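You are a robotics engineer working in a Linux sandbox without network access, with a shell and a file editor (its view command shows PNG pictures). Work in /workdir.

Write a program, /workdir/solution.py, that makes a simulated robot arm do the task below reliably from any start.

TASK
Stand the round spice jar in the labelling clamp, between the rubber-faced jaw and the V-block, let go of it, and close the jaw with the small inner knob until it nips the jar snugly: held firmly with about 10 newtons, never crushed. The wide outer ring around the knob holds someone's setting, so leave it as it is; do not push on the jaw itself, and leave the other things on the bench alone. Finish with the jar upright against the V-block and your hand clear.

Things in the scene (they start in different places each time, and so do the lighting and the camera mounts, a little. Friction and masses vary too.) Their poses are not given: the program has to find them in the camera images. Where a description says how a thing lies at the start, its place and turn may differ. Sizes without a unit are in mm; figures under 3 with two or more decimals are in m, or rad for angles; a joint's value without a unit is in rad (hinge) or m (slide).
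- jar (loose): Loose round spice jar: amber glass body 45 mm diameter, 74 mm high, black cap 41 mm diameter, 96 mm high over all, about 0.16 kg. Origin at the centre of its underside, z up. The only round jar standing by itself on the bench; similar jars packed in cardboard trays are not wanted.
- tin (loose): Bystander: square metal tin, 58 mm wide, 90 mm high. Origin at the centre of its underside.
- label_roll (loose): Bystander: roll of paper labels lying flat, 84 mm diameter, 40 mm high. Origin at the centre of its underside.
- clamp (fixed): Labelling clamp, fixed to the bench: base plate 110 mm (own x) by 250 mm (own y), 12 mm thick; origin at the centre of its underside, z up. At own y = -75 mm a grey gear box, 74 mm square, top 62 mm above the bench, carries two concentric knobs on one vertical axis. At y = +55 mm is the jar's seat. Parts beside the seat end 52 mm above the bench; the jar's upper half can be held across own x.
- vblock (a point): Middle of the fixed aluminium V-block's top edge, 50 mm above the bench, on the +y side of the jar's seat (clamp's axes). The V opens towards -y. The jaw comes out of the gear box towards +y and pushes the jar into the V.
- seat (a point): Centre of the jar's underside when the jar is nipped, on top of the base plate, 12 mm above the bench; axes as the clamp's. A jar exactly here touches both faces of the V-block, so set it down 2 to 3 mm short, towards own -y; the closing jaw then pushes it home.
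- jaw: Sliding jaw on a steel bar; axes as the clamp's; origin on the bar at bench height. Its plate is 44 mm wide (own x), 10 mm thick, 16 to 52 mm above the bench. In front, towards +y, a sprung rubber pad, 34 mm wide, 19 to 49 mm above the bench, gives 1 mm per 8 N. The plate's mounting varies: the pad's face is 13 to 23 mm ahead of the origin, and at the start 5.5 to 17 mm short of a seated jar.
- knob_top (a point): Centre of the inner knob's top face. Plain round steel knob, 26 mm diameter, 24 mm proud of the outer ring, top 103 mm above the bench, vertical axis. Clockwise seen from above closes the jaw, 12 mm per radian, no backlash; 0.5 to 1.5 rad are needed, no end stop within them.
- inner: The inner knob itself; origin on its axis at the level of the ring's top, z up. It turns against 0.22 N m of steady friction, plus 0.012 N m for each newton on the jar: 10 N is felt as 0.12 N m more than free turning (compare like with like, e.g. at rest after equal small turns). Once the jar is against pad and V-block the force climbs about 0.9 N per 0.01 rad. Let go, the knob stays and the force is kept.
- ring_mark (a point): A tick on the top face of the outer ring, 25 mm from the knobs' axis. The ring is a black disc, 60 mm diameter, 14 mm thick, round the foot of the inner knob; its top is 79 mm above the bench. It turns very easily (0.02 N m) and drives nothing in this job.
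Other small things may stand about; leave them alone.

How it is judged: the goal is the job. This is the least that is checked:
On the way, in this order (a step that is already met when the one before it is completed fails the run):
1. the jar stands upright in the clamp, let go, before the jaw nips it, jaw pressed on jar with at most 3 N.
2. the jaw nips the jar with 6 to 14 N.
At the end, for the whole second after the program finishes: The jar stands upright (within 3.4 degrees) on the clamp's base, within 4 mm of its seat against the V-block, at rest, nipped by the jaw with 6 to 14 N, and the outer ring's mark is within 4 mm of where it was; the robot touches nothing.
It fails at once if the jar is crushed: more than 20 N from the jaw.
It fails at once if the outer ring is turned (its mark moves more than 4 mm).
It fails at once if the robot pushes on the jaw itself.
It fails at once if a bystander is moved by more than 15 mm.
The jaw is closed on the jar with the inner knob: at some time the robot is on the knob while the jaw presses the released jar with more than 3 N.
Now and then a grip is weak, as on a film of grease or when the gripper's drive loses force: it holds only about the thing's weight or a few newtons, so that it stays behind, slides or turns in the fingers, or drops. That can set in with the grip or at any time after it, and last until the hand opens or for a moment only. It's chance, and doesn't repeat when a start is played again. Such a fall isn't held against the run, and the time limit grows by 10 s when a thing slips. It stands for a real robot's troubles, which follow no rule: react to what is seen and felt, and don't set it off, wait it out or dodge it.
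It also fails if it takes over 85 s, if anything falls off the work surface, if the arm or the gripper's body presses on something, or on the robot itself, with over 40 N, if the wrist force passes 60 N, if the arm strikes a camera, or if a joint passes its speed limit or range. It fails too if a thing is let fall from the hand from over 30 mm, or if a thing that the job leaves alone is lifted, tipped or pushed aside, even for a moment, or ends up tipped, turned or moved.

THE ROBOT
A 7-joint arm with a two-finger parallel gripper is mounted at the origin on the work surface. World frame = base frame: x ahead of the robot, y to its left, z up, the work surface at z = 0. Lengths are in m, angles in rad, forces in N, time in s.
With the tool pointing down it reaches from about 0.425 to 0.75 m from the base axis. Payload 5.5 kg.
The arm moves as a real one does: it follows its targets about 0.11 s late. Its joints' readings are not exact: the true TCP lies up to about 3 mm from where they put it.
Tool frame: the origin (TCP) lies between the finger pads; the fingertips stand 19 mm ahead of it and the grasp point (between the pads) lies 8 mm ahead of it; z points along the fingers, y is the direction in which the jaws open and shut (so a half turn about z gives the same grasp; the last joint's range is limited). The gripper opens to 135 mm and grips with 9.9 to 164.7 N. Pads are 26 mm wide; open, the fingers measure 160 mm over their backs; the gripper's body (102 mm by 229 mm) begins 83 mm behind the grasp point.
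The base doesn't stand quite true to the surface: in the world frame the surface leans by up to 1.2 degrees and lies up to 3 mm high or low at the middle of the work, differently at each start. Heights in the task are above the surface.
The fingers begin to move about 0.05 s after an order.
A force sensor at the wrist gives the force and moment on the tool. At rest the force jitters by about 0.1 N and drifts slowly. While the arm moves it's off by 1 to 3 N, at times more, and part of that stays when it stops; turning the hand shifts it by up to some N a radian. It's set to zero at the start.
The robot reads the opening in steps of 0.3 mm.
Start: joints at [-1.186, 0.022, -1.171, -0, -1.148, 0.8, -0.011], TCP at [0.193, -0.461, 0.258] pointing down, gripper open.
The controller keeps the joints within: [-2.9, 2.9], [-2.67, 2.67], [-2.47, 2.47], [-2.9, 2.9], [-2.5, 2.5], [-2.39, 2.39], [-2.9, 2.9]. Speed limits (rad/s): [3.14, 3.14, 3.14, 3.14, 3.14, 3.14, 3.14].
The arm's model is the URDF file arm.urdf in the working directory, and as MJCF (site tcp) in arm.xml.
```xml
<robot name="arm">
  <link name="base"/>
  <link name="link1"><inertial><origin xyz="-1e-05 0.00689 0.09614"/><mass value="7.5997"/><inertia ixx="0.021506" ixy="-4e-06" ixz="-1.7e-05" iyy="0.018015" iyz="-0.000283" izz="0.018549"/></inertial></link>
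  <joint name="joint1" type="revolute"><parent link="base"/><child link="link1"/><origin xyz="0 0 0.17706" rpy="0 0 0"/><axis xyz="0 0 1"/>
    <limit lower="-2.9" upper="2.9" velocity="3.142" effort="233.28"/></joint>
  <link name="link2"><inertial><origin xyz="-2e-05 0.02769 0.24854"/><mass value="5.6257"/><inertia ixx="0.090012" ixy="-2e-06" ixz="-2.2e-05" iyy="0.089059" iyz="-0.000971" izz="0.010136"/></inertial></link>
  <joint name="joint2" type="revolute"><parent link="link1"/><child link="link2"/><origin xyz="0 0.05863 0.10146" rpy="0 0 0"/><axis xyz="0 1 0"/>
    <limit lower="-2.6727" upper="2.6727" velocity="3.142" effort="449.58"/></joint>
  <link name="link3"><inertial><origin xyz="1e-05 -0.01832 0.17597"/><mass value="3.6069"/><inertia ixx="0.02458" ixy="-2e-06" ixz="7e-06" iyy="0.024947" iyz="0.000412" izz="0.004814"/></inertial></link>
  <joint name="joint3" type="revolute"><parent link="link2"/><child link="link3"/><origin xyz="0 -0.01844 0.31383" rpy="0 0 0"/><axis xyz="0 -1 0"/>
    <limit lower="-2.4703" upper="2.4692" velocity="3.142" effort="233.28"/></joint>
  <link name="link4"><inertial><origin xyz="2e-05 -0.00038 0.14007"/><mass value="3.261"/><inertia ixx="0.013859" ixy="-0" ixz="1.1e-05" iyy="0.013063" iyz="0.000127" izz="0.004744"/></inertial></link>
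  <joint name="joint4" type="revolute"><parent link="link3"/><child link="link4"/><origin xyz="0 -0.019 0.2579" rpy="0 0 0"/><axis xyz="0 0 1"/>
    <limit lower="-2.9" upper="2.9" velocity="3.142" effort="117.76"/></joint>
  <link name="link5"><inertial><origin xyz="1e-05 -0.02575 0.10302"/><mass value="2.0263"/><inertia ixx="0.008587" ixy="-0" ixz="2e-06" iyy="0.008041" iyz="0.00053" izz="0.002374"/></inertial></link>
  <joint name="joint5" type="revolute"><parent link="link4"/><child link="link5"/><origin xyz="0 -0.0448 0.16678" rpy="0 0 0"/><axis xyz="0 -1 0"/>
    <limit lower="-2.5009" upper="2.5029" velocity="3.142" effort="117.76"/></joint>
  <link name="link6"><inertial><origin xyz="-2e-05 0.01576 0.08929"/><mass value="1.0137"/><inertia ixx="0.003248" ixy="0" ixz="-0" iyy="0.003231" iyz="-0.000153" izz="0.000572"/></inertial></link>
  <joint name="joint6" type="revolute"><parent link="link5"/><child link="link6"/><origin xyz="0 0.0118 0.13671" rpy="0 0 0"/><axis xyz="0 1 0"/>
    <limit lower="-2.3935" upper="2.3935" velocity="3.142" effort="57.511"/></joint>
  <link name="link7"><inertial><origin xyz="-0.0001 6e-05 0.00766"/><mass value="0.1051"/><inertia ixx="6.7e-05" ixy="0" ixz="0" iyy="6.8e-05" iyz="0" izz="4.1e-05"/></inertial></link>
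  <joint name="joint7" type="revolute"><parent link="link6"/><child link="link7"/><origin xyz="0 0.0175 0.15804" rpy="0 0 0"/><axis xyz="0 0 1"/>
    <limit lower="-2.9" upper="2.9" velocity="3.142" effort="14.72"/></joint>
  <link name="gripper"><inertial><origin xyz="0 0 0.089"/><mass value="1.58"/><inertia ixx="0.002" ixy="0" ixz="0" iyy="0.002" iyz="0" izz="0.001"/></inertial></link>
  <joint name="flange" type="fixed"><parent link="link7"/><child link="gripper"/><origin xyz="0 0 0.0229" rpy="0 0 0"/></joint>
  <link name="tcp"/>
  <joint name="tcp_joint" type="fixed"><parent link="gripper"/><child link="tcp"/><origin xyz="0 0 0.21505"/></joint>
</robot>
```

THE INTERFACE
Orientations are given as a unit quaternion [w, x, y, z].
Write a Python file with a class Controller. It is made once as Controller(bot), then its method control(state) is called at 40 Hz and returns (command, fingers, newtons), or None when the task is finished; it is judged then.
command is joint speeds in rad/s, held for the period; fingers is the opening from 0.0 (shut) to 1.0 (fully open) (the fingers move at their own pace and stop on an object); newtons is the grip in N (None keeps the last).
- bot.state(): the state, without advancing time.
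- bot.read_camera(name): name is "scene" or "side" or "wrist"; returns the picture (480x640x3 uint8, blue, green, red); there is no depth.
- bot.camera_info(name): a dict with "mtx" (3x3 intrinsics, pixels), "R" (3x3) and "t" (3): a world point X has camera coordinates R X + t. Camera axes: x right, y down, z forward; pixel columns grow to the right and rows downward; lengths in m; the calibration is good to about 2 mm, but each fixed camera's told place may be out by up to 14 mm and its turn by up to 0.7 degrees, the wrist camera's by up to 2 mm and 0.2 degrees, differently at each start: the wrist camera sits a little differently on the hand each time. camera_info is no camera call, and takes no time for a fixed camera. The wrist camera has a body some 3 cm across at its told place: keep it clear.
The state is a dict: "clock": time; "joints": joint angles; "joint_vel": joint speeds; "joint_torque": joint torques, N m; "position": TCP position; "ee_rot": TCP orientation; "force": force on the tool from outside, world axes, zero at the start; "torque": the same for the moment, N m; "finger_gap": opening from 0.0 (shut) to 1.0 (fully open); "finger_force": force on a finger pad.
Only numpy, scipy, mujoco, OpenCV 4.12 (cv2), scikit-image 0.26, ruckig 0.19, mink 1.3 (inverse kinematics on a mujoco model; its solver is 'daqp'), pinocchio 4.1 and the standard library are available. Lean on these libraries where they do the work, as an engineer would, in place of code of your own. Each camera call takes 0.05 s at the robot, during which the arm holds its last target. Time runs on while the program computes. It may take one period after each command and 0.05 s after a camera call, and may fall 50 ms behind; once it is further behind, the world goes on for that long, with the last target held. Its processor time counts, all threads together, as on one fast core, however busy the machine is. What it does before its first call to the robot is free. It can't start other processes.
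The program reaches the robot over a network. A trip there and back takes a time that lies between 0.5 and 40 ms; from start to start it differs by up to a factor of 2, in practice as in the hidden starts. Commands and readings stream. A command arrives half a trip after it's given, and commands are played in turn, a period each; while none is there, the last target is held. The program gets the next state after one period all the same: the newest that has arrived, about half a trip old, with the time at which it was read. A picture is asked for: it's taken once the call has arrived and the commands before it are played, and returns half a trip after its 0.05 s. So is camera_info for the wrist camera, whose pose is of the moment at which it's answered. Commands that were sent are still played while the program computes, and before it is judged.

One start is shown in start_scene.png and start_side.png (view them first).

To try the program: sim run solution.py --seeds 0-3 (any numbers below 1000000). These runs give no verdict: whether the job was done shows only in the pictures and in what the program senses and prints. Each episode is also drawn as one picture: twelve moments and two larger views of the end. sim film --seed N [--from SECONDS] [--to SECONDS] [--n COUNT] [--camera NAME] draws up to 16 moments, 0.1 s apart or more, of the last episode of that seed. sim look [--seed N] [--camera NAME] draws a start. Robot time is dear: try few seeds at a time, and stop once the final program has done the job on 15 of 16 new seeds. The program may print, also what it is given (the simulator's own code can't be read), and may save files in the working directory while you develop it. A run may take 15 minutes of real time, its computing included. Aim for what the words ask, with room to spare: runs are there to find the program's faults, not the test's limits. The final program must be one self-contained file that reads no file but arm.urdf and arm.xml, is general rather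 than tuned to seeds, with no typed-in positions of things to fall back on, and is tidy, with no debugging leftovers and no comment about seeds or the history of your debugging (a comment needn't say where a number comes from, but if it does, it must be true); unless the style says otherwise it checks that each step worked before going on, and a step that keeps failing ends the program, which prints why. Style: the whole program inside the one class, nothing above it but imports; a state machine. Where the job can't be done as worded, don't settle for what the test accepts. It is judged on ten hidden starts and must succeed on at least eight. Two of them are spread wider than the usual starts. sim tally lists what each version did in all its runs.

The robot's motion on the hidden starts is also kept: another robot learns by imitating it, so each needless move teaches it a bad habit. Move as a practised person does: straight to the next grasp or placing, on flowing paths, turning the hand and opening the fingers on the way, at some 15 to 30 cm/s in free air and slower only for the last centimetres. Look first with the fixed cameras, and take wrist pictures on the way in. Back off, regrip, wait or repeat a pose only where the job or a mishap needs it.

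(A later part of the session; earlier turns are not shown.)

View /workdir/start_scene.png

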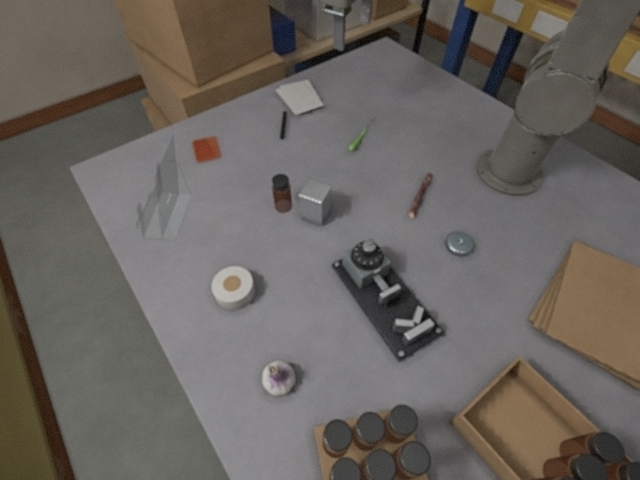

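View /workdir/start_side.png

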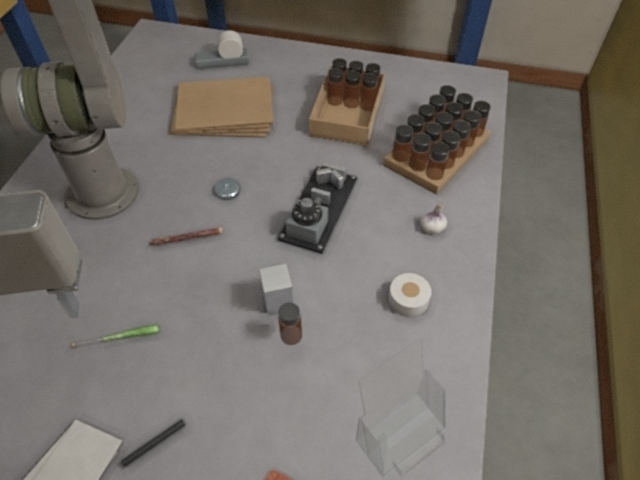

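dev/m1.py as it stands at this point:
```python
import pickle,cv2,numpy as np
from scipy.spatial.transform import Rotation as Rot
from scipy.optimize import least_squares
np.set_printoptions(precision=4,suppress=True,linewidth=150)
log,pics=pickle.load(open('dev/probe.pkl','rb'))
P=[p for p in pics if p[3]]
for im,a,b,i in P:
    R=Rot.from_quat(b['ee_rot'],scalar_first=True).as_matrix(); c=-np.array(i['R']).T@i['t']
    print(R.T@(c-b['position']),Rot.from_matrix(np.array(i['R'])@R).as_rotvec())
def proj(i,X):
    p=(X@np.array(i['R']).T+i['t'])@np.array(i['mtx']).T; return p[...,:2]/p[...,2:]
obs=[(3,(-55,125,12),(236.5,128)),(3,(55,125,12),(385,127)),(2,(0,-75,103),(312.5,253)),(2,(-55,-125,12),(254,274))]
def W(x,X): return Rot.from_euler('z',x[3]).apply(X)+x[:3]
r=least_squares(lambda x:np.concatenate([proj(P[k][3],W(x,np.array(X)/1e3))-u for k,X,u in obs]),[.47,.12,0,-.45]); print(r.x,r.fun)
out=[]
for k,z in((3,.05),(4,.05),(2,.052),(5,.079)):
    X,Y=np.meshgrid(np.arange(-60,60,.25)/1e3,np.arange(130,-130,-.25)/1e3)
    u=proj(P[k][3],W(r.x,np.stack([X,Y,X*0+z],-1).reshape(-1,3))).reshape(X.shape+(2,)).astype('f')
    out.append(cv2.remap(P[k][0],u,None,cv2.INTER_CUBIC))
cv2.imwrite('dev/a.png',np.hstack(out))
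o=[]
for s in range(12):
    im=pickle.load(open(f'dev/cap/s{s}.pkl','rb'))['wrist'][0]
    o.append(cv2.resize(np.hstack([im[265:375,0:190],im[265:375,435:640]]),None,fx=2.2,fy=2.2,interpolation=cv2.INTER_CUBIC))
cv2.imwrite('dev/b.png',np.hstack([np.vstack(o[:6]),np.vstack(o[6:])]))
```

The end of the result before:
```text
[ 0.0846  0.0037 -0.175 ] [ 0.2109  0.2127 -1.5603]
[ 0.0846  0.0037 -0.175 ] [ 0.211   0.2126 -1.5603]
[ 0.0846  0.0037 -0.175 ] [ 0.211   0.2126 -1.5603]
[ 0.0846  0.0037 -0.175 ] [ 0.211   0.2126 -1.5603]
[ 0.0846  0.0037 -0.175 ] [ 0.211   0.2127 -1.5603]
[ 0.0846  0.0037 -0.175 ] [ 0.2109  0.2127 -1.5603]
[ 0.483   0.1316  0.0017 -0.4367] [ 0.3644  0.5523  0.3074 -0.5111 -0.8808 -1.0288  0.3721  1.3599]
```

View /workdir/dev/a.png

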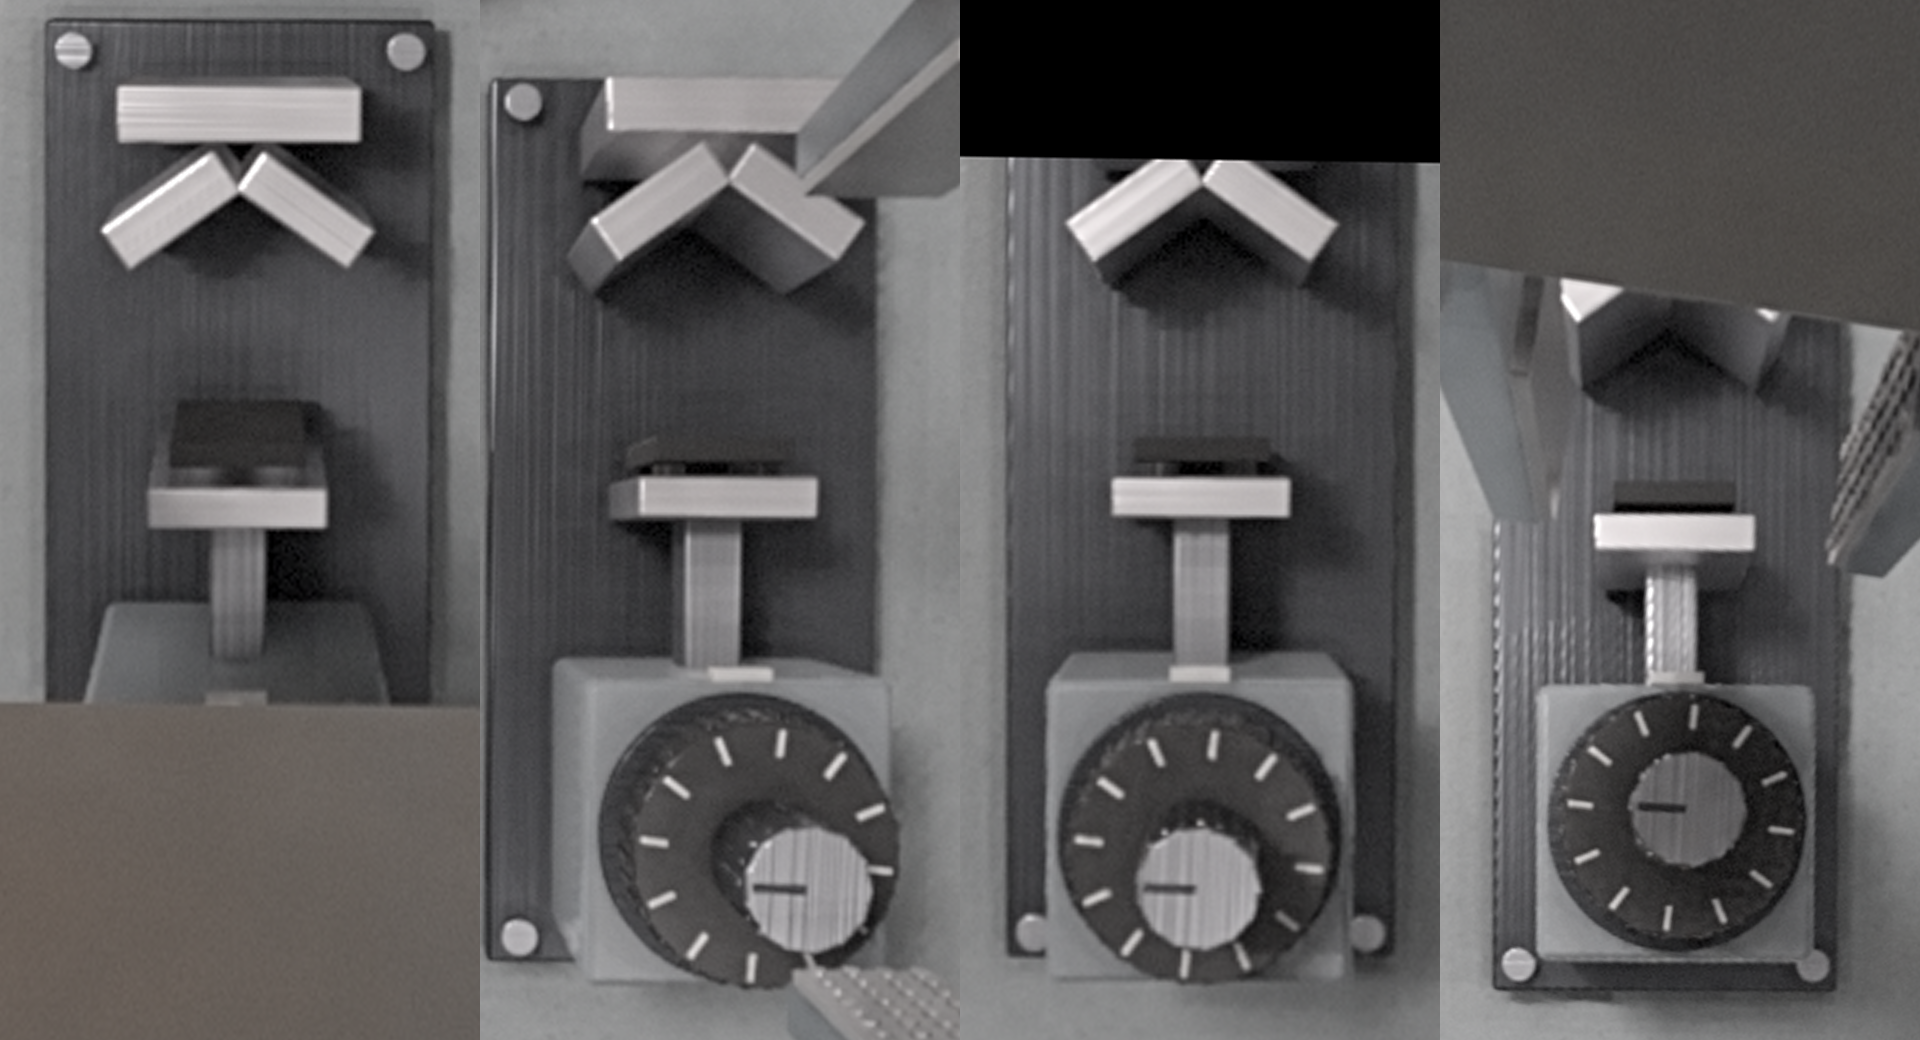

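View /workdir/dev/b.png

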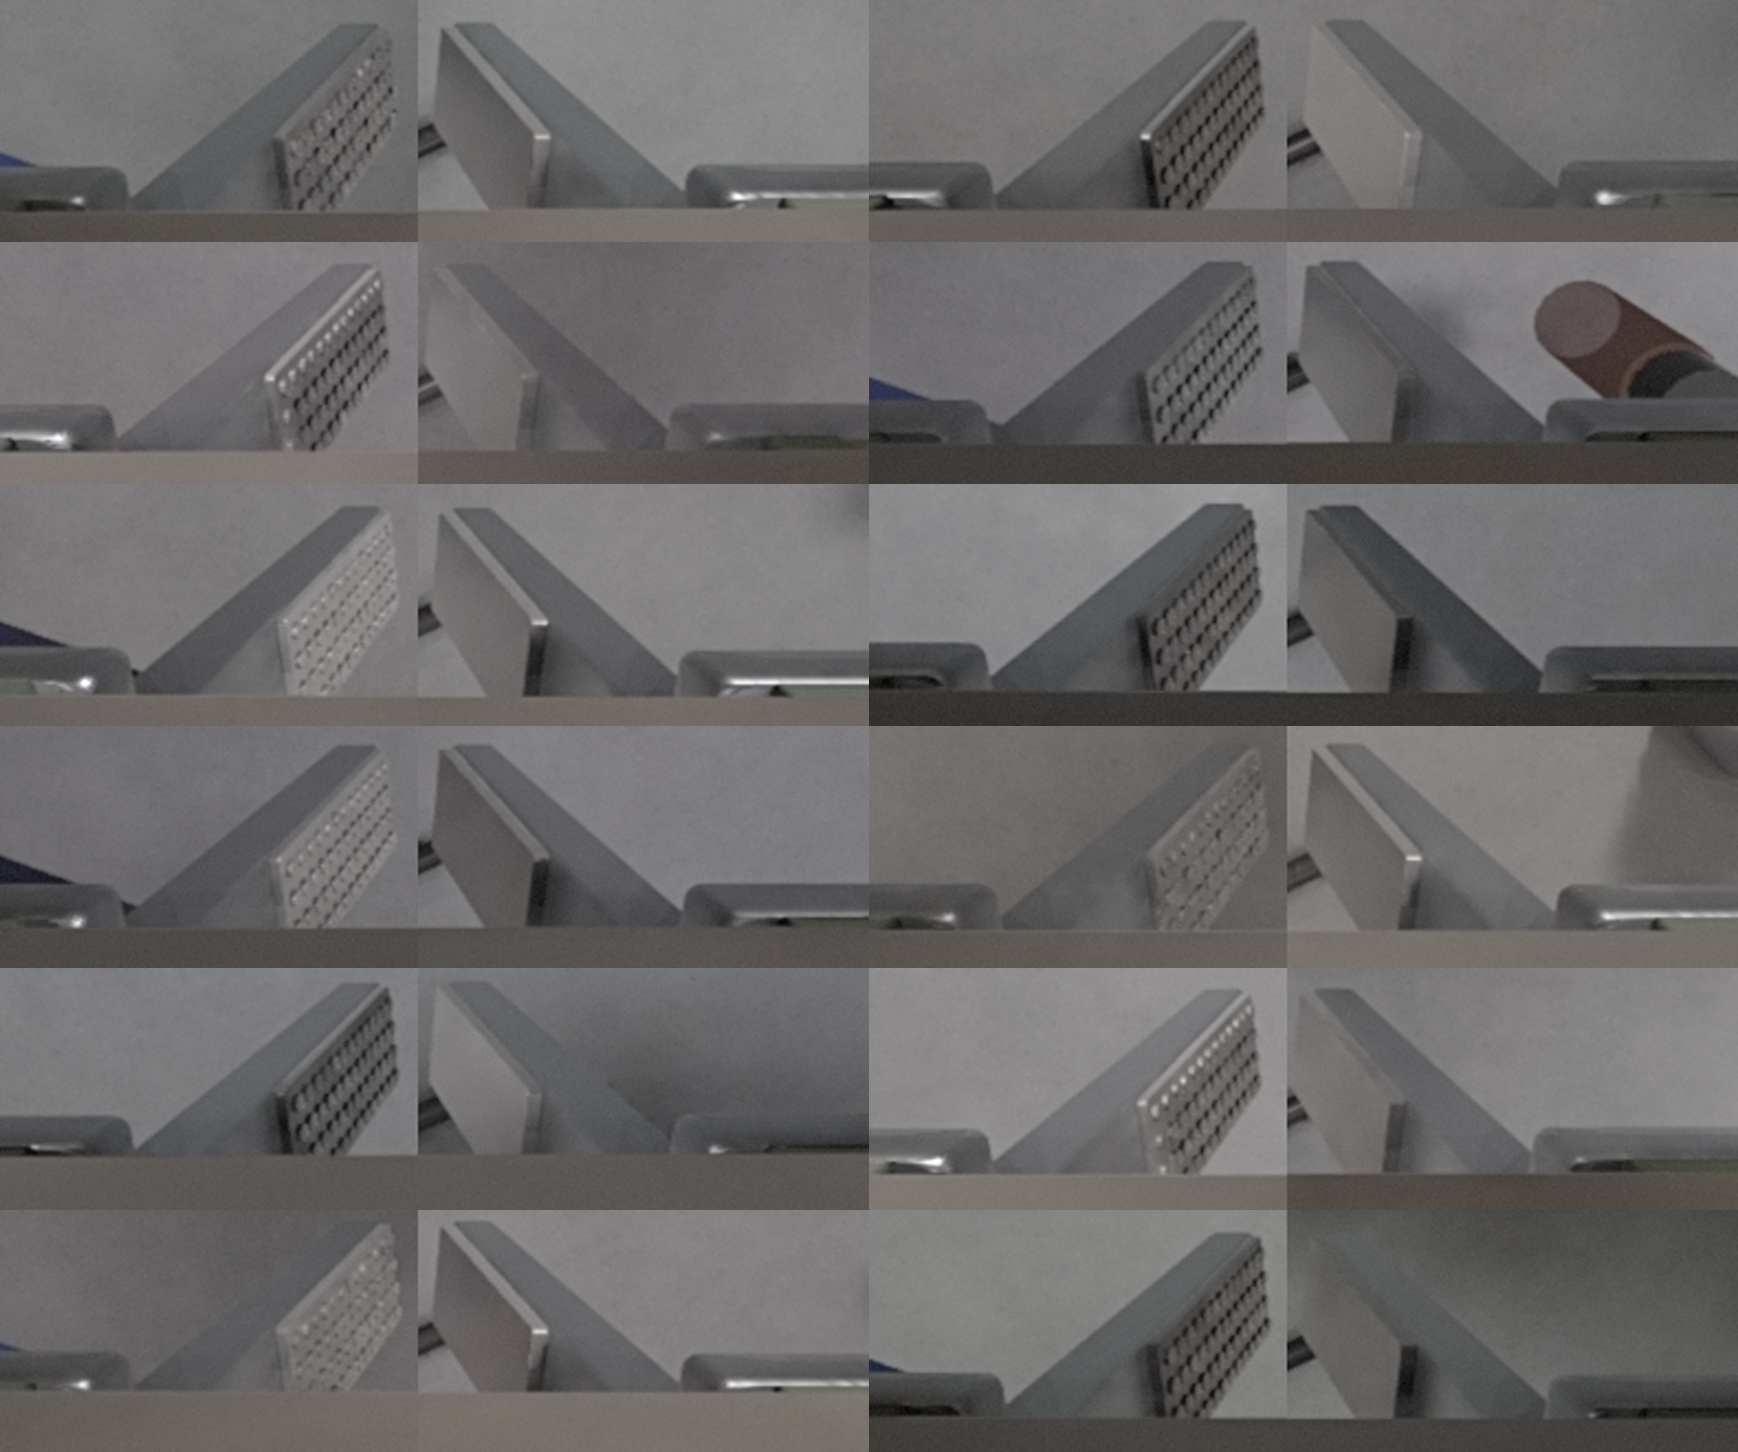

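```bash
cd /workdir; cat > dev/head.py <<'E'
from collections import deque
from types import SimpleNamespace

import cv2
import mink
import mujoco
import numpy as np
import ruckig
from scipy.optimize import least_squares
from scipy.spatial.transform import Rotation


class Controller:
E
cat > dev/vis.py <<'E'
    # ------------------------------------------------------------------ geometry

    @staticmethod
    def pose(position=(0, 0, 0), yaw=0.0, lean=(0, 0)):
        """4x4 pose: turned by yaw about z, then leant by a horizontal rotation vector."""
        c, s = np.cos(yaw), np.sin(yaw)
        T = np.eye(4)
        T[:3, :3] = cv2.Rodrigues(np.array([*lean, 0.0]))[0] @ [[c, -s, 0], [s, c, 0], [0, 0, 1]]
        T[:3, 3] = position
        return T

    @staticmethod
    def apply(T, points):
        return np.asarray(points) @ T[:3, :3].T + T[:3, 3]

    @staticmethod
    def wrap(angle, period=2 * np.pi):
        return (angle + period / 2) % period - period / 2

    @classmethod
    def shape(cls, boxes=(), cylinders=()):
        """Edge samples of upright solids, and a model of them for hidden-line tests.

        In mm: boxes are (x, y, z0, z1, width, depth, degrees), cylinders (x, y, z0, z1, radius).
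        """
        points, tangents, geoms = [], [], []
        for *sizes, degrees in boxes:
            x, y, z0, z1, width, depth = np.array(sizes) / 1000
            corners = cls.apply(cls.pose((x, y, z1), np.radians(degrees)),
                                np.array([[-1, -1, 0], [1, -1, 0], [1, 1, 0], [-1, 1, 0]])
                                * [width / 2, depth / 2, 0])
            for a, b in zip(corners, np.roll(corners, -1, axis=0)):
                length = np.linalg.norm(b - a)
                count = round(40 * np.sqrt(length)) - 1
                points.extend(np.linspace(a, b, count + 2)[1:-1])
                tangents.extend([(b - a) / length] * count)
            geoms.append(f'<geom type="box" pos="{x} {y} {(z0 + z1) / 2}" euler="0 0 {degrees}" '
                         f'size="{width / 2} {depth / 2} {(z1 - z0) / 2}"/>')
        cylinders = np.reshape(cylinders, (-1, 5)) / 1000
        for x, y, z0, z1, radius in cylinders:
            for z in (z0, z1) if z0 == 0 else (z1,):
                for a in np.linspace(0, 2 * np.pi, min(36, round(1600 * radius)), endpoint=False):
                    points.append((x + radius * np.cos(a), y + radius * np.sin(a), z))
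                    tangents.append((-np.sin(a), np.cos(a), 0))
            geoms.append(f'<geom type="cylinder" pos="{x} {y} {(z0 + z1) / 2}" '
                         f'size="{radius} {(z1 - z0) / 2}"/>')
        model = mujoco.MjModel.from_xml_string(
            f'<mujoco><worldbody>{"".join(geoms)}</worldbody></mujoco>')
        data = mujoco.MjData(model)
        mujoco.mj_forward(model, data)
        return SimpleNamespace(points=np.array(points), tangents=np.array(tangents),
                               cylinders=cylinders, model=model, data=data)

    def outline(self, view, shape, T):
        """Points and tangents (own axes) of the edges that a shape at pose T shows to a view."""
        eye = self.apply(np.linalg.inv(T), view.eye)
        points, tangents = [shape.points], [shape.tangents]
        for x, y, z0, z1, radius in shape.cylinders:
            heights = np.arange(z0 + 0.004, z1 - 0.002, 0.005)
            dx, dy = eye[0] - x, eye[1] - y
            if len(heights) and np.hypot(dx, dy) > radius:
                for side in (-1, 1):
                    a = np.arctan2(dy, dx) + side * np.arccos(radius / np.hypot(dx, dy))
                    points.append([(x + radius * np.cos(a), y + radius * np.sin(a), z)
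                                   for z in heights])
                    tangents.append([(0, 0, 1)] * len(heights))
        points, tangents = np.vstack(points), np.vstack(tangents)
        lengths = np.linalg.norm(points - eye, axis=1)
        geom = np.zeros(1, np.int32)
        hits = np.array([mujoco.mj_ray(shape.model, shape.data, eye, ray, None, 1, -1, geom)
                         for ray in (points - eye) / lengths[:, None]])
        seen = (hits < 0) | (hits > lengths - 0.001)
        return points[seen], tangents[seen]

    # ------------------------------------------------------------------ vision

    @staticmethod
    def make_view(picture, mtx, camera):
        """A picture with its projection; camera is the camera's pose in the world."""
        image = picture.astype(np.float32)
        smooth = np.log(cv2.GaussianBlur(image, (0, 0), 1.2) + 20)
        _, green, red = cv2.split(smooth)
        redness = red - green
        redness -= np.median(redness[:350:8, ::8])
        dx, dy = (cv2.Sobel(green, cv2.CV_32F, i, 1 - i, scale=0.125) for i in (1, 0))
        norm = cv2.magnitude(dx, dy) + 0.02
        free = np.zeros(green.shape, np.uint8)
        free[3:-3, 3:-3] = 1
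        return SimpleNamespace(image=image, redness=redness, shade=green, free=free,
                               slope=cv2.merge([dx / norm, dy / norm]), eye=camera[:3, 3],
                               projection=np.asarray(mtx) @ np.linalg.inv(camera)[:3])

    def project(self, view, points):
        p = self.apply(view.projection, points)
        return p[..., :2] / np.maximum(p[..., 2:], 0.01)

    @staticmethod
    def back_project(view, pixel, height):
        ray = np.linalg.solve(view.projection[:, :3], [*pixel, 1])
        return view.eye + ray * (height - view.eye[2]) / ray[2]

    @staticmethod
    def sample(image, pixels):
        """Image values at an array of pixel positions; zero outside the image."""
        grid = np.asarray(pixels, np.float32).reshape(-1, pixels.shape[-2], 2)
        values = cv2.remap(image, grid, None, cv2.INTER_LINEAR)
        return values.reshape(pixels.shape[:-1] + image.shape[2:])

    def edge_pixels(self, view, T, points, tangents):
        """Where edge points fall in the picture, and the edges' normals there."""
        pixels = self.project(view, self.apply(T, points))
        along = self.project(view, self.apply(T, points + 0.001 * tangents)) - pixels
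        along /= np.linalg.norm(along, axis=1, keepdims=True) + 1e-9
        return pixels, along[:, ::-1] * [1, -1]

    def search(self, view, shape, poses, reach, step):
        """Best (score, pose) of a shape's outline, sliding each pose over a horizontal grid."""
        ticks = np.arange(-reach, reach + step / 2, step)
        shifts = np.stack(np.meshgrid(ticks, ticks, [0.0]), axis=-1).reshape(-1, 3)
        slope = cv2.bitwise_and(view.slope, view.slope, mask=view.free)
        best = (-1.0, None)
        for T in poses:
            pixels, normals = self.edge_pixels(view, T, *self.outline(view, shape, T))
            middle = self.apply(T, shape.points.mean(axis=0))
            moves = self.project(view, middle + shifts) - self.project(view, middle)
            found = self.sample(slope, np.float32(pixels[::2]) + np.float32(moves[:, None]))
            nx, ny = np.float32(normals[::2].T)
            across = np.abs(found[..., 0] * nx + found[..., 1] * ny)
            along = np.abs(found[..., 0] * ny - found[..., 1] * nx)
            scores = (across - along).mean(axis=1)
            if scores.max() > best[0]:
                best = (float(scores.max()), self.pose(shifts[scores.argmax()]) @ T)
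        return best

    def match_edges(self, view, shape, T, reach):
        """Pair a shape's edge points with the picture's edges up to reach pixels away."""
        points, tangents = self.outline(view, shape, T)
        pixels, normals = self.edge_pixels(view, T, points, tangents)
        free = self.sample(view.free, pixels) > 0
        steps = np.arange(-reach - 1, reach + 1.1, 0.5)
        lines = pixels[:, None] + steps[:, None] * normals[:, None]
        beside = (normals[:, ::-1] * [1.5, -1.5])[:, None]
        profiles = sum(self.sample(view.image, lines + k * beside) for k in (-1, 0, 1))
        profiles = np.sqrt(profiles / 3 + 10)
        strength = np.linalg.norm(profiles[:, 2:] - profiles[:, :-2], axis=2)
        before, here, after = strength[:, :-2], strength[:, 1:-1], strength[:, 2:]
        merit = here * ((here >= before) & (here > after)) * np.exp(-(steps[2:-2] / reach) ** 2)
        peak = np.arange(len(points)), merit.argmax(axis=1)
        bend = np.minimum(before[peak] - 2 * here[peak] + after[peak], -1e-6)
        offsets = steps[2:-2][peak[1]] + 0.25 * (before[peak] - after[peak]) / bend
        good = free & (merit[peak] > 0) & (here[peak] > 0.15)
        return SimpleNamespace(view=view, points=points[good], normals=normals[good],
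                               pixels=(pixels + offsets[:, None] * normals)[good],
                               weights=np.minimum(here[peak][good] / 0.8, 1), tried=free.sum())

    def fit(self, views, shape, prior, spread, reaches=(6, 3, 2)):
        """Refine a pose on the pictures' edges; returns it and the share of edges that agree.

        spread says how far the pose may be from the prior: shifts and turns, in its own axes.
        """
        def moved(x):
            x = x * spread
            return prior @ self.pose(x[:3], x[5], x[3:5])

        def misses(x):
            T = moved(x)
            return np.concatenate([
                np.sum((self.project(m.view, self.apply(T, m.points)) - m.pixels) * m.normals, 1)
                for m in matches])

        x = np.zeros(6)
        for reach in reaches:
            matches = [self.match_edges(view, shape, moved(x), reach) for view in views]
            trust = np.concatenate([m.weights for m in matches])
            miss = misses(x)
            jacobian = np.array([(misses(x + d) - miss) / 0.01 for d in 0.01 * np.eye(6)])
            for _ in range(6):
                weighted = jacobian * trust / (1 + (4 * miss / reach) ** 2)
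                change = np.linalg.solve(weighted @ jacobian.T + np.eye(6), -weighted @ miss - x)
                x, miss = x + change, miss + change @ jacobian
        tried = max(sum(m.tried for m in matches), len(shape.points) / 5)
        return moved(x), np.sum(np.abs(misses(x)) < 1) / tried

    def find_clamp(self, views):
        """Rough pose of the clamp from the fixed cameras, or None."""
        grid = np.stack(np.meshgrid(np.arange(0, 0.95, 0.005), np.arange(-0.8, 0.8, 0.005),
                                    [0.03]), axis=-1)[:, :, 0]
        radius = np.linalg.norm(grid[..., :2], axis=2)
        busy = 0
        for view in views:
            grey_detail = np.linalg.norm(view.slope, axis=2) ** 2 - 2 * np.abs(view.redness)
            busy += cv2.GaussianBlur(self.sample(grey_detail, self.project(view, grid)), (0, 0), 9)
        busy[(radius < self.REACH[0]) | (radius > self.REACH[1])] = -np.inf
        for _ in range(4):
            spot = grid.reshape(-1, 3)[busy.argmax()] * [1, 1, 0]
            busy[np.linalg.norm(grid - spot, axis=2) < 0.08] = -np.inf
            turns = [self.pose(spot, yaw) for yaw in np.radians(np.arange(0, 360, 6))]
            for first in views:
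                _, rough = self.search(first, self.clamp_shape, turns, 0.06, 0.005)
                near = [rough @ self.pose(yaw=yaw) for yaw in np.radians([-3, -1, 1, 3])]
                scores, poses = zip(*(self.search(view, self.clamp_shape, near, 0.042, 0.003)
                                      for view in views))
                self.dbg = (spot, scores, poses)
                if np.mean(scores) > 0.22:
                    mean = np.mean(poses, axis=0)
                    return self.pose(mean[:3, 3], np.arctan2(mean[1, 0], mean[0, 0]))
        return None

    def amber_contrast(self, view, T):
        """How much redder a jar at pose T would be than its cap and the bench all round it."""
        body = self.apply(T, np.linspace((0, 0, 0.005), (0, 0, 0.05), 8))
        cap = self.apply(T, [(0, 0, 0.09)])
        angles = np.linspace(0, 2 * np.pi, 32, endpoint=False)
        middle = self.apply(T, (0, 0, self.JAR_HEIGHT / 2))
        sideways = np.linalg.svd([middle - view.eye])[2][1:]
        around = middle + 0.06 * np.column_stack([np.cos(angles), np.sin(angles)]) @ sideways
        body, cap, around = (self.sample(view.redness, self.project(view, points))
                             for points in (body, cap, around))
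        return body.mean() - max(cap[0], np.percentile(around, 85))

    def find_jar(self, views, attitudes):
        """Rough pose of the lone amber jar in one of the given attitudes, or None."""
        spots = []
        for view in views:
            mask = cv2.morphologyEx((view.redness > 0.07) * view.free, cv2.MORPH_OPEN,
                                    np.ones((5, 5)))
            _, _, stats, centres = cv2.connectedComponentsWithStats(mask)
            for area, centre in zip(stats[1:, cv2.CC_STAT_AREA], centres[1:]):
                spot = self.back_project(view, centre, 0.03)
                size = np.linalg.norm(self.back_project(view, centre + [area ** 0.5, 0], 0.03) - spot)
                if (0.02 < size < 0.08 and self.REACH[0] < np.hypot(*spot[:2]) < self.REACH[1]
                        and all(np.linalg.norm(spot - other) > 0.02 for other in spots)):
                    spots.append(spot)
        best = (0.3, None)
        self.dbg = []
        for spot in spots:
            poses = [self.pose(spot * [1, 1, 0]) @ attitude for attitude in attitudes]
            found = [self.search(view, self.jar_shape, poses, 0.04, 0.0025) for view in views]
            scores = [score + 2 * min(self.amber_contrast(view, T), 0.1)
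                      for view, (score, T) in zip(views, found)]
            self.dbg.append((round(float(np.mean(scores)),2), spot[:2].round(2).tolist()))
            if np.mean(scores) > best[0]:
                T = found[np.argmax(scores)][1].copy()
                T[:3, 3] = np.mean([f[1][:3, 3] for f, score in zip(found, scores)
                                    if score > 0.5 * max(scores)], axis=0)
                best = (np.mean(scores), T)
        return best[1]
E
cat > dev/t1.py <<'E'
import pickle,time
exec(open('dev/head.py').read()+open('dev/vis.py').read())
cv2.setNumThreads(1)
np.set_printoptions(precision=4,suppress=True,linewidth=150)
c=Controller(); c.REACH=(.33,.85)
a=np.radians(35); vx=17*np.cos(a)+6*np.sin(a); vy=82.47-17*np.sin(a)+6*np.cos(a); print(vx,vy)
c.clamp_shape=c.shape([(0,0,0,12,110,250,0),(0,-75,12,62,74,74,0),(0,101.5,12,50,60,14,0),(vx,vy,12,50,34,12,-35),(-vx,vy,12,50,34,12,35)],[(0,-75,65,79,30),(0,-75,79,103,13)]+[(x,y,12,14.5,5) for x in(-46,46) for y in(-116,116)])
c.jar_shape=c.shape([],[(0,0,0,74,22.5),(0,0,74,96,20.5)])
def V(im,i):
    T=np.eye(4);T[:3,:3]=i['R'];T[:3,3]=i['t']; return c.make_view(im,i['mtx'],np.linalg.inv(T))
def draw(v,items,k=3,half=None):
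    im=cv2.resize(v.image.astype('u1'),None,fx=k,fy=k,interpolation=cv2.INTER_CUBIC)
    for sh,T in items:
        px=(c.project(v,c.apply(T,c.outline(v,sh,T)[0]))+.5)*k-.5
        for p in px: cv2.circle(im,tuple(np.round(p).astype(int).tolist()),1,(0,255,0),-1)
    if half: im=cv2.getRectSubPix(im,(2*half,2*half),tuple(px.mean(0).tolist()))
    return im
if __name__=='__main__':
  for s in range(24):
    d=pickle.load(open(f'dev/cap/s{s}.pkl','rb')); t=time.process_time(); vs=[V(*d[n]) for n in('scene','side')]; t1=time.process_time()
    C=c.find_clamp(vs); t2=time.process_time(); g=c.dbg
    J=c.find_jar(vs,[np.eye(4)]); t3=time.process_time()
    print(s,np.round([t1-t,t2-t1,t3-t2],2),C[:2,3],(g[0]-C[:3,3])[:2],np.round(g[1],2),(g[2][0]-g[2][1])[:2,3],round(np.degrees(np.arctan2(C[1,0],C[0,0]))),J[:2,3],sorted(c.dbg)[::-1][:2])
  log,pics=pickle.load(open('dev/probe.pkl','rb'))
  def H(st):
    T=np.eye(4);T[:3,:3]=Rotation.from_quat(st['ee_rot'],scalar_first=True).as_matrix();T[:3,3]=st['position'];return T
  i=pics[0][3];T=np.eye(4);T[:3,:3]=i['R'];T[:3,3]=i['t']; M=np.linalg.inv(T@H(pics[0][2]))
  o=[]
  for k,(im,a,b,_) in enumerate(pics):
    v=c.make_view(im,i['mtx'],H(b)@M); v.free[355:]=0
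    sh,T0=(c.jar_shape,c.pose((.62,-.288,0))) if k<2 else (c.clamp_shape,c.pose((.477,.119,0),-.45))
    t=time.process_time();sc,T=c.search(v,sh,[T0],.024,.002);t1=time.process_time()
    T,q=c.fit([v],sh,T,np.array([.01,.01,.01,.01,.01,.05]));t2=time.process_time()
    print(k,round(sc,2),round(q,2),T[:3,3],Rotation.from_matrix(T[:3,:3]).as_euler('zyx'),b['position']-a['position'],round(b['clock']-a['clock'],3),np.round([t1-t,t2-t1],3))
    o.append(draw(v,[(sh,T)],5 if k<2 else 2,320))
  cv2.imwrite('dev/a.png',np.vstack([np.hstack([o[1],o[2],o[4]]),np.hstack(o[6:9])]))
E
OMP_NUM_THREADS=1 python3 dev/t1.py
```

View /workdir/dev/a.png

```text
17.367043371019136 77.63411284776616
Traceback (most recent call last):
  File "/workdir/dev/t1.py", line 22, in <module>
    J=c.find_jar(vs,[np.eye(4)]); t3=time.process_time()
  File "<string>", line 252, in find_jar
  File "<string>", line 227, in amber_contrast
AttributeError: 'Controller' object has no attribute 'JAR_HEIGHT'
```

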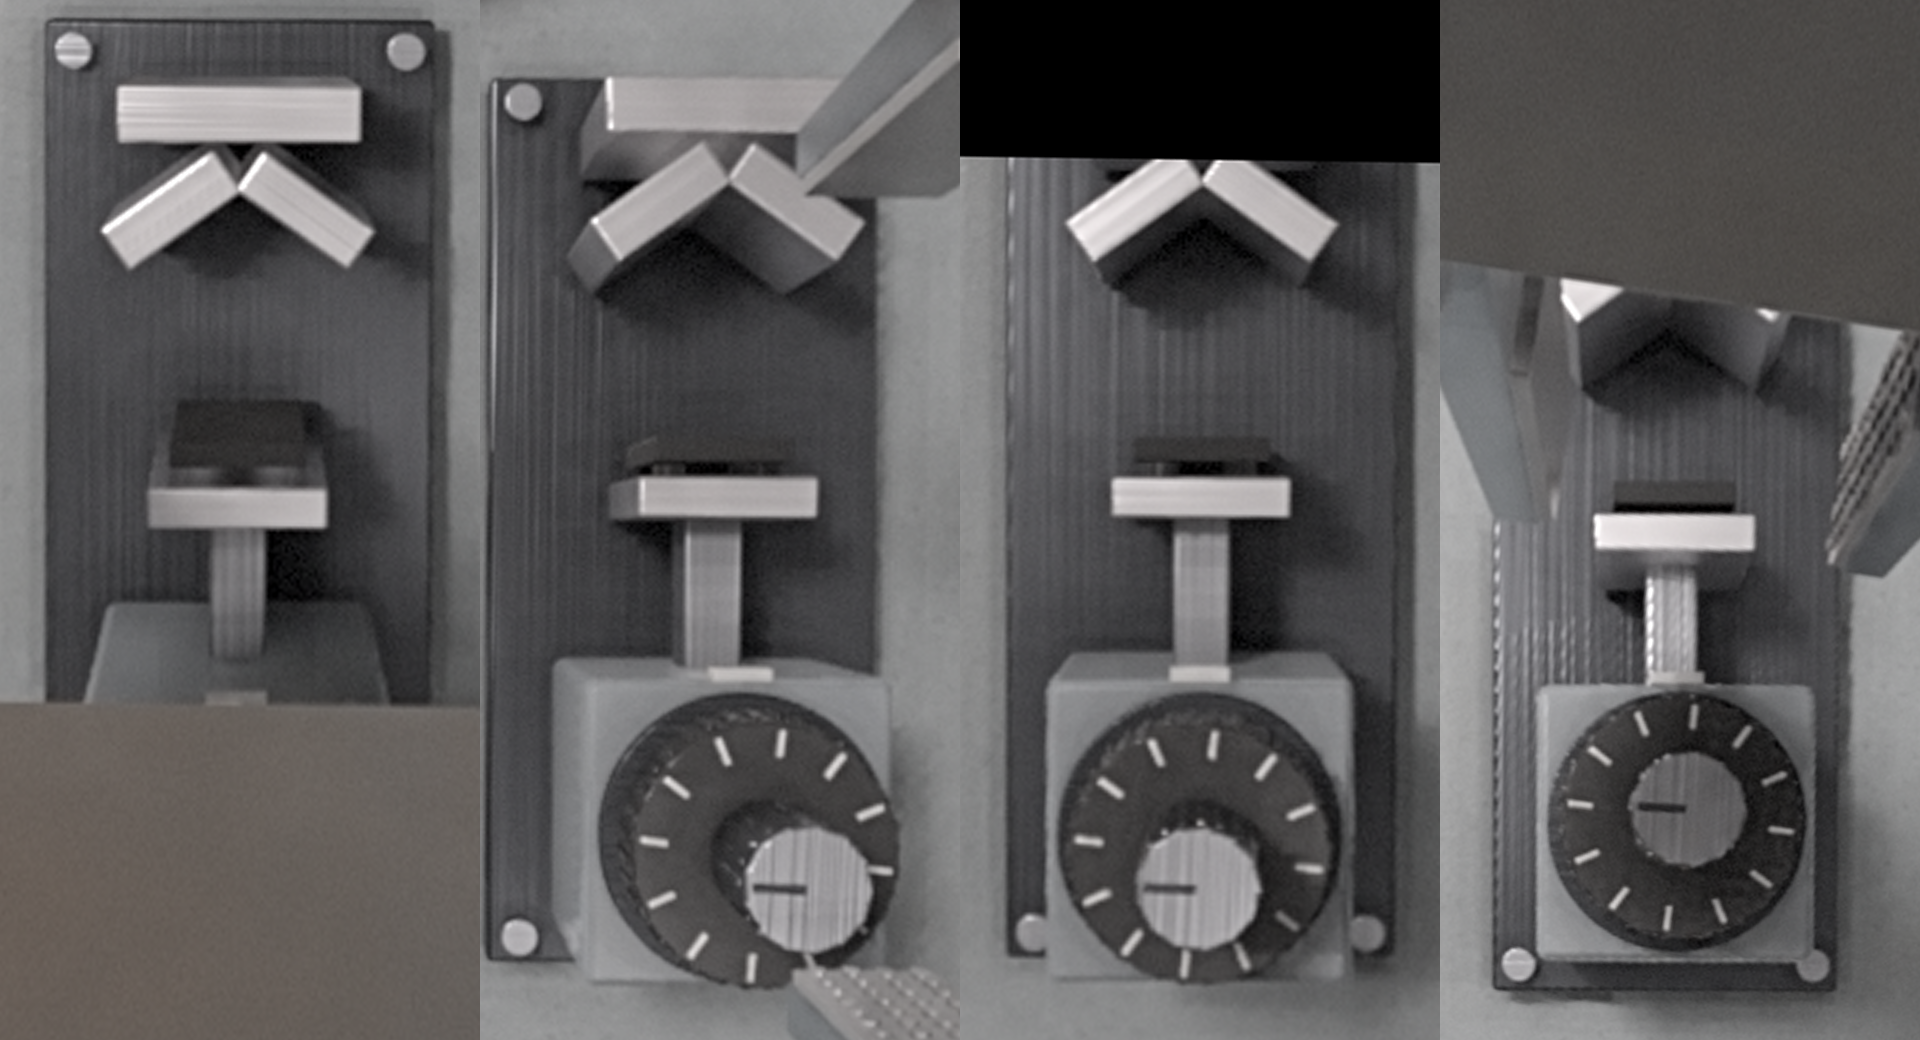

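```bash
cd /workdir; sed -i 's/c.REACH=(.33,.85)/c.REACH=(.33,.85); c.JAR_HEIGHT=.096/' dev/t1.py; OMP_NUM_THREADS=1 python3 dev/t1.py
```

View /workdir/dev/a.png

```text
17.367043371019136 77.63411284776616
0 [0.01 0.14 0.06] [0.4705 0.133 ] [-0.0105 -0.048 ] [0.46 0.45] [-0.009 -0.012] -25 [ 0.6228 -0.2883] [(0.77, [0.62, -0.29]), (0.25, [0.79, 0.08])]
1 [0.01 0.15 0.08] [0.667  0.0295] [ 0.028  -0.0445] [0.49 0.43] [0.006 0.015] 23 [ 0.6345 -0.2898] [(0.79, [0.64, -0.28]), (0.78, [0.63, -0.31])]
2 [0.01 0.14 0.09] [0.5245 0.094 ] [-0.0145 -0.044 ] [0.52 0.39] [-0.015  0.   ] -20 [ 0.5848 -0.2654] [(0.78, [0.58, -0.26]), (0.75, [0.6, -0.28])]
3 [0.01 0.14 0.06] [0.53   0.1335] [ 0.     -0.0385] [0.49 0.44] [-0.006  0.015] 5 [ 0.5701 -0.2572] [(0.77, [0.57, -0.25]), (0.76, [0.57, -0.27])]
4 [0.01 0.15 0.14] [0.5175 0.0995] [-0.0125 -0.0345] [0.49 0.34] [-0.003  0.009] -19 [ 0.5171 -0.3401] [(0.75, [0.51, -0.35]), (0.35, [0.47, 0.53])]
5 [0.01 0.14 0.08] [0.6325 0.012 ] [-0.0025 -0.062 ] [0.52 0.45] [ 0.009 -0.012] -11 [ 0.4938 -0.1117] [(0.8, [0.5, -0.11]), (0.21, [0.72, 0.4])]
6 [0.01 0.14 0.06] [0.658 0.005] [ 0.002 -0.05 ] [0.5 0.4] [ 0.    -0.012] -6 [ 0.589  -0.1672] [(0.76, [0.59, -0.17]), (0.28, [0.81, 0.09])]
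7 [0.01 0.14 0.06] [0.5635 0.147 ] [-0.0135 -0.052 ] [0.5  0.36] [-0.003 -0.006] -14 [ 0.4925 -0.4415] [(0.75, [0.5, -0.45]), (0.74, [0.49, -0.44])]
8 [0.01 0.14 0.08] [0.5265 0.113 ] [ 0.0135 -0.033 ] [0.5  0.42] [0.015 0.012] 15 [ 0.4621 -0.3211] [(0.77, [0.46, -0.32]), (0.23, [0.81, 0.08])]
9 [0.01 0.14 0.08] [0.578  0.1555] [-0.008   0.0645] [0.53 0.41] [0.006 0.003] 15 [ 0.6105 -0.0676] [(0.79, [0.61, -0.06]), (0.22, [0.62, -0.53])]
10 [0.01 0.14 0.12] [0.6385 0.0045] [ 0.0015 -0.0295] [0.48 0.36] [ 0.009 -0.015] -17 [ 0.5365 -0.2718] [(0.64, [0.54, -0.27]), (0.22, [0.62, -0.53])]
11 [0.01 0.14 0.06] [0.625 0.03 ] [-0.01 -0.03] [0.51 0.39] [-0.006 -0.006] -25 [ 0.4572 -0.2016] [(0.79, [0.45, -0.21]), (0.38, [0.46, 0.51])]
12 [0.01 0.14 0.07] [0.603  0.0755] [-0.008  -0.0355] [0.54 0.46] [ 0.018 -0.003] -17 [ 0.6452 -0.2221] [(0.78, [0.64, -0.23]), (0.24, [0.79, 0.11])]
13 [0.01 0.14 0.06] [0.582 0.142] [-0.002 -0.042] [0.56 0.46] [ 0.006 -0.006] -13 [ 0.6164 -0.2513] [(0.74, [0.62, -0.25]), (0.36, [0.48, 0.53])]
14 [0.01 0.14 0.14] [0.5485 0.142 ] [ 0.0065 -0.032 ] [0.53 0.41] [0.003 0.03 ] 19 [ 0.4796 -0.147 ] [(0.78, [0.48, -0.13]), (0.78, [0.48, -0.16])]
15 [0.01 0.14 0.08] [0.645 0.074] [-0.015 -0.034] [0.54 0.41] [0. 0.] -23 [ 0.599  -0.1454] [(0.78, [0.6, -0.15]), (0.19, [0.62, -0.52])]
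16 [0.01 0.14 0.08] [0.637 0.067] [ 0.003 -0.017] [0.54 0.37] [0.006 0.036] -7 [ 0.5561 -0.3995] [(0.76, [0.56, -0.42]), (0.75, [0.56, -0.39])]
17 [0.01 0.14 0.06] [0.5225 0.1045] [ 0.0025 -0.0495] [0.48 0.4 ] [0.015 0.003] -6 [ 0.5643 -0.1225] [(0.81, [0.56, -0.13]), (0.8, [0.58, -0.11])]
18 [0.01 0.14 0.05] [0.641  0.0945] [-0.016  -0.0445] [0.44 0.36] [ 0.006 -0.015] -21 [ 0.6177 -0.2606] [(0.79, [0.62, -0.26]), (0.2, [0.62, -0.53])]
19 [0.01 0.14 0.04] [0.634 0.073] [-0.009 -0.023] [0.55 0.37] [-0.012  0.006] -23 [ 0.4605 -0.1108] [(0.8, [0.46, -0.11]), (0.18, [0.46, 0.53])]
20 [0.01 0.14 0.07] [0.535 0.035] [ 0.005 -0.045] [0.49 0.42] [-0.006  0.012] 2 [ 0.3925 -0.1778] [(0.78, [0.39, -0.17]), (0.31, [0.8, 0.08])]
21 [0.01 0.14 0.07] [0.551  0.0325] [-0.021  -0.0525] [0.55 0.4 ] [0.    0.003] -21 [ 0.3685 -0.2238] [(0.79, [0.37, -0.23]), (0.35, [0.8, 0.08])]
22 [0.01 0.14 0.06] [0.613 0.094] [ 0.002 -0.049] [0.5  0.36] [0. 0.] 9 [ 0.451 -0.066] [(0.78, [0.45, -0.06]), (0.34, [0.79, 0.09])]
23 [0.01 0.13 0.04] [0.4995 0.0315] [-0.0195 -0.0365] [0.51 0.41] [0.009 0.015] -21 [ 0.6578 -0.2528] [(0.8, [0.66, -0.25]), (0.27, [0.79, 0.09])]
0 0.56 0.91 [ 0.6334 -0.2848 -0.0039] [0.     0.001  0.0101] [ 0.0001 -0.      0.0001] 0.067 [0.005 0.003]
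1 0.49 0.93 [ 0.6331 -0.2849 -0.0034] [0.     0.001  0.0114] [-0.0001  0.     -0.0001] 0.067 [0.005 0.003]
2 0.18 0.66 [ 0.4832  0.1437 -0.0026] [-0.438  -0.0021  0.0105] [-0.0081  0.0162  0.0022] 0.067 [0.006 0.004]
3 0.24 0.8 [0.4781 0.141  0.0027] [-0.4315  0.0018  0.0082] [-0.0051  0.0102  0.0014] 0.058 [0.005 0.004]
4 0.34 0.81 [0.4835 0.1327 0.0048] [-0.4414 -0.0001  0.0147] [-0.  0. -0.] 0.067 [0.006 0.004]
5 0.34 0.81 [0.4883 0.1433 0.0012] [-0.4388 -0.0004  0.017 ] [ 0.0057  0.0116 -0.0044] 0.067 [0.006 0.004]
6 0.36 0.81 [0.4822 0.1325 0.0029] [-0.4392  0.0001  0.0092] [-0. -0. -0.] 0.058 [0.005 0.004]
7 0.48 0.65 [0.4841 0.1329 0.0028] [-0.4479  0.006  -0.0039] [-0.     -0.0002  0.    ] 0.058 [0.005 0.004]
8 0.29 0.8 [0.4838 0.1331 0.0044] [-0.4419 -0.004   0.0134] [ 0.  0. -0.] 0.058 [0.005 0.004]
```

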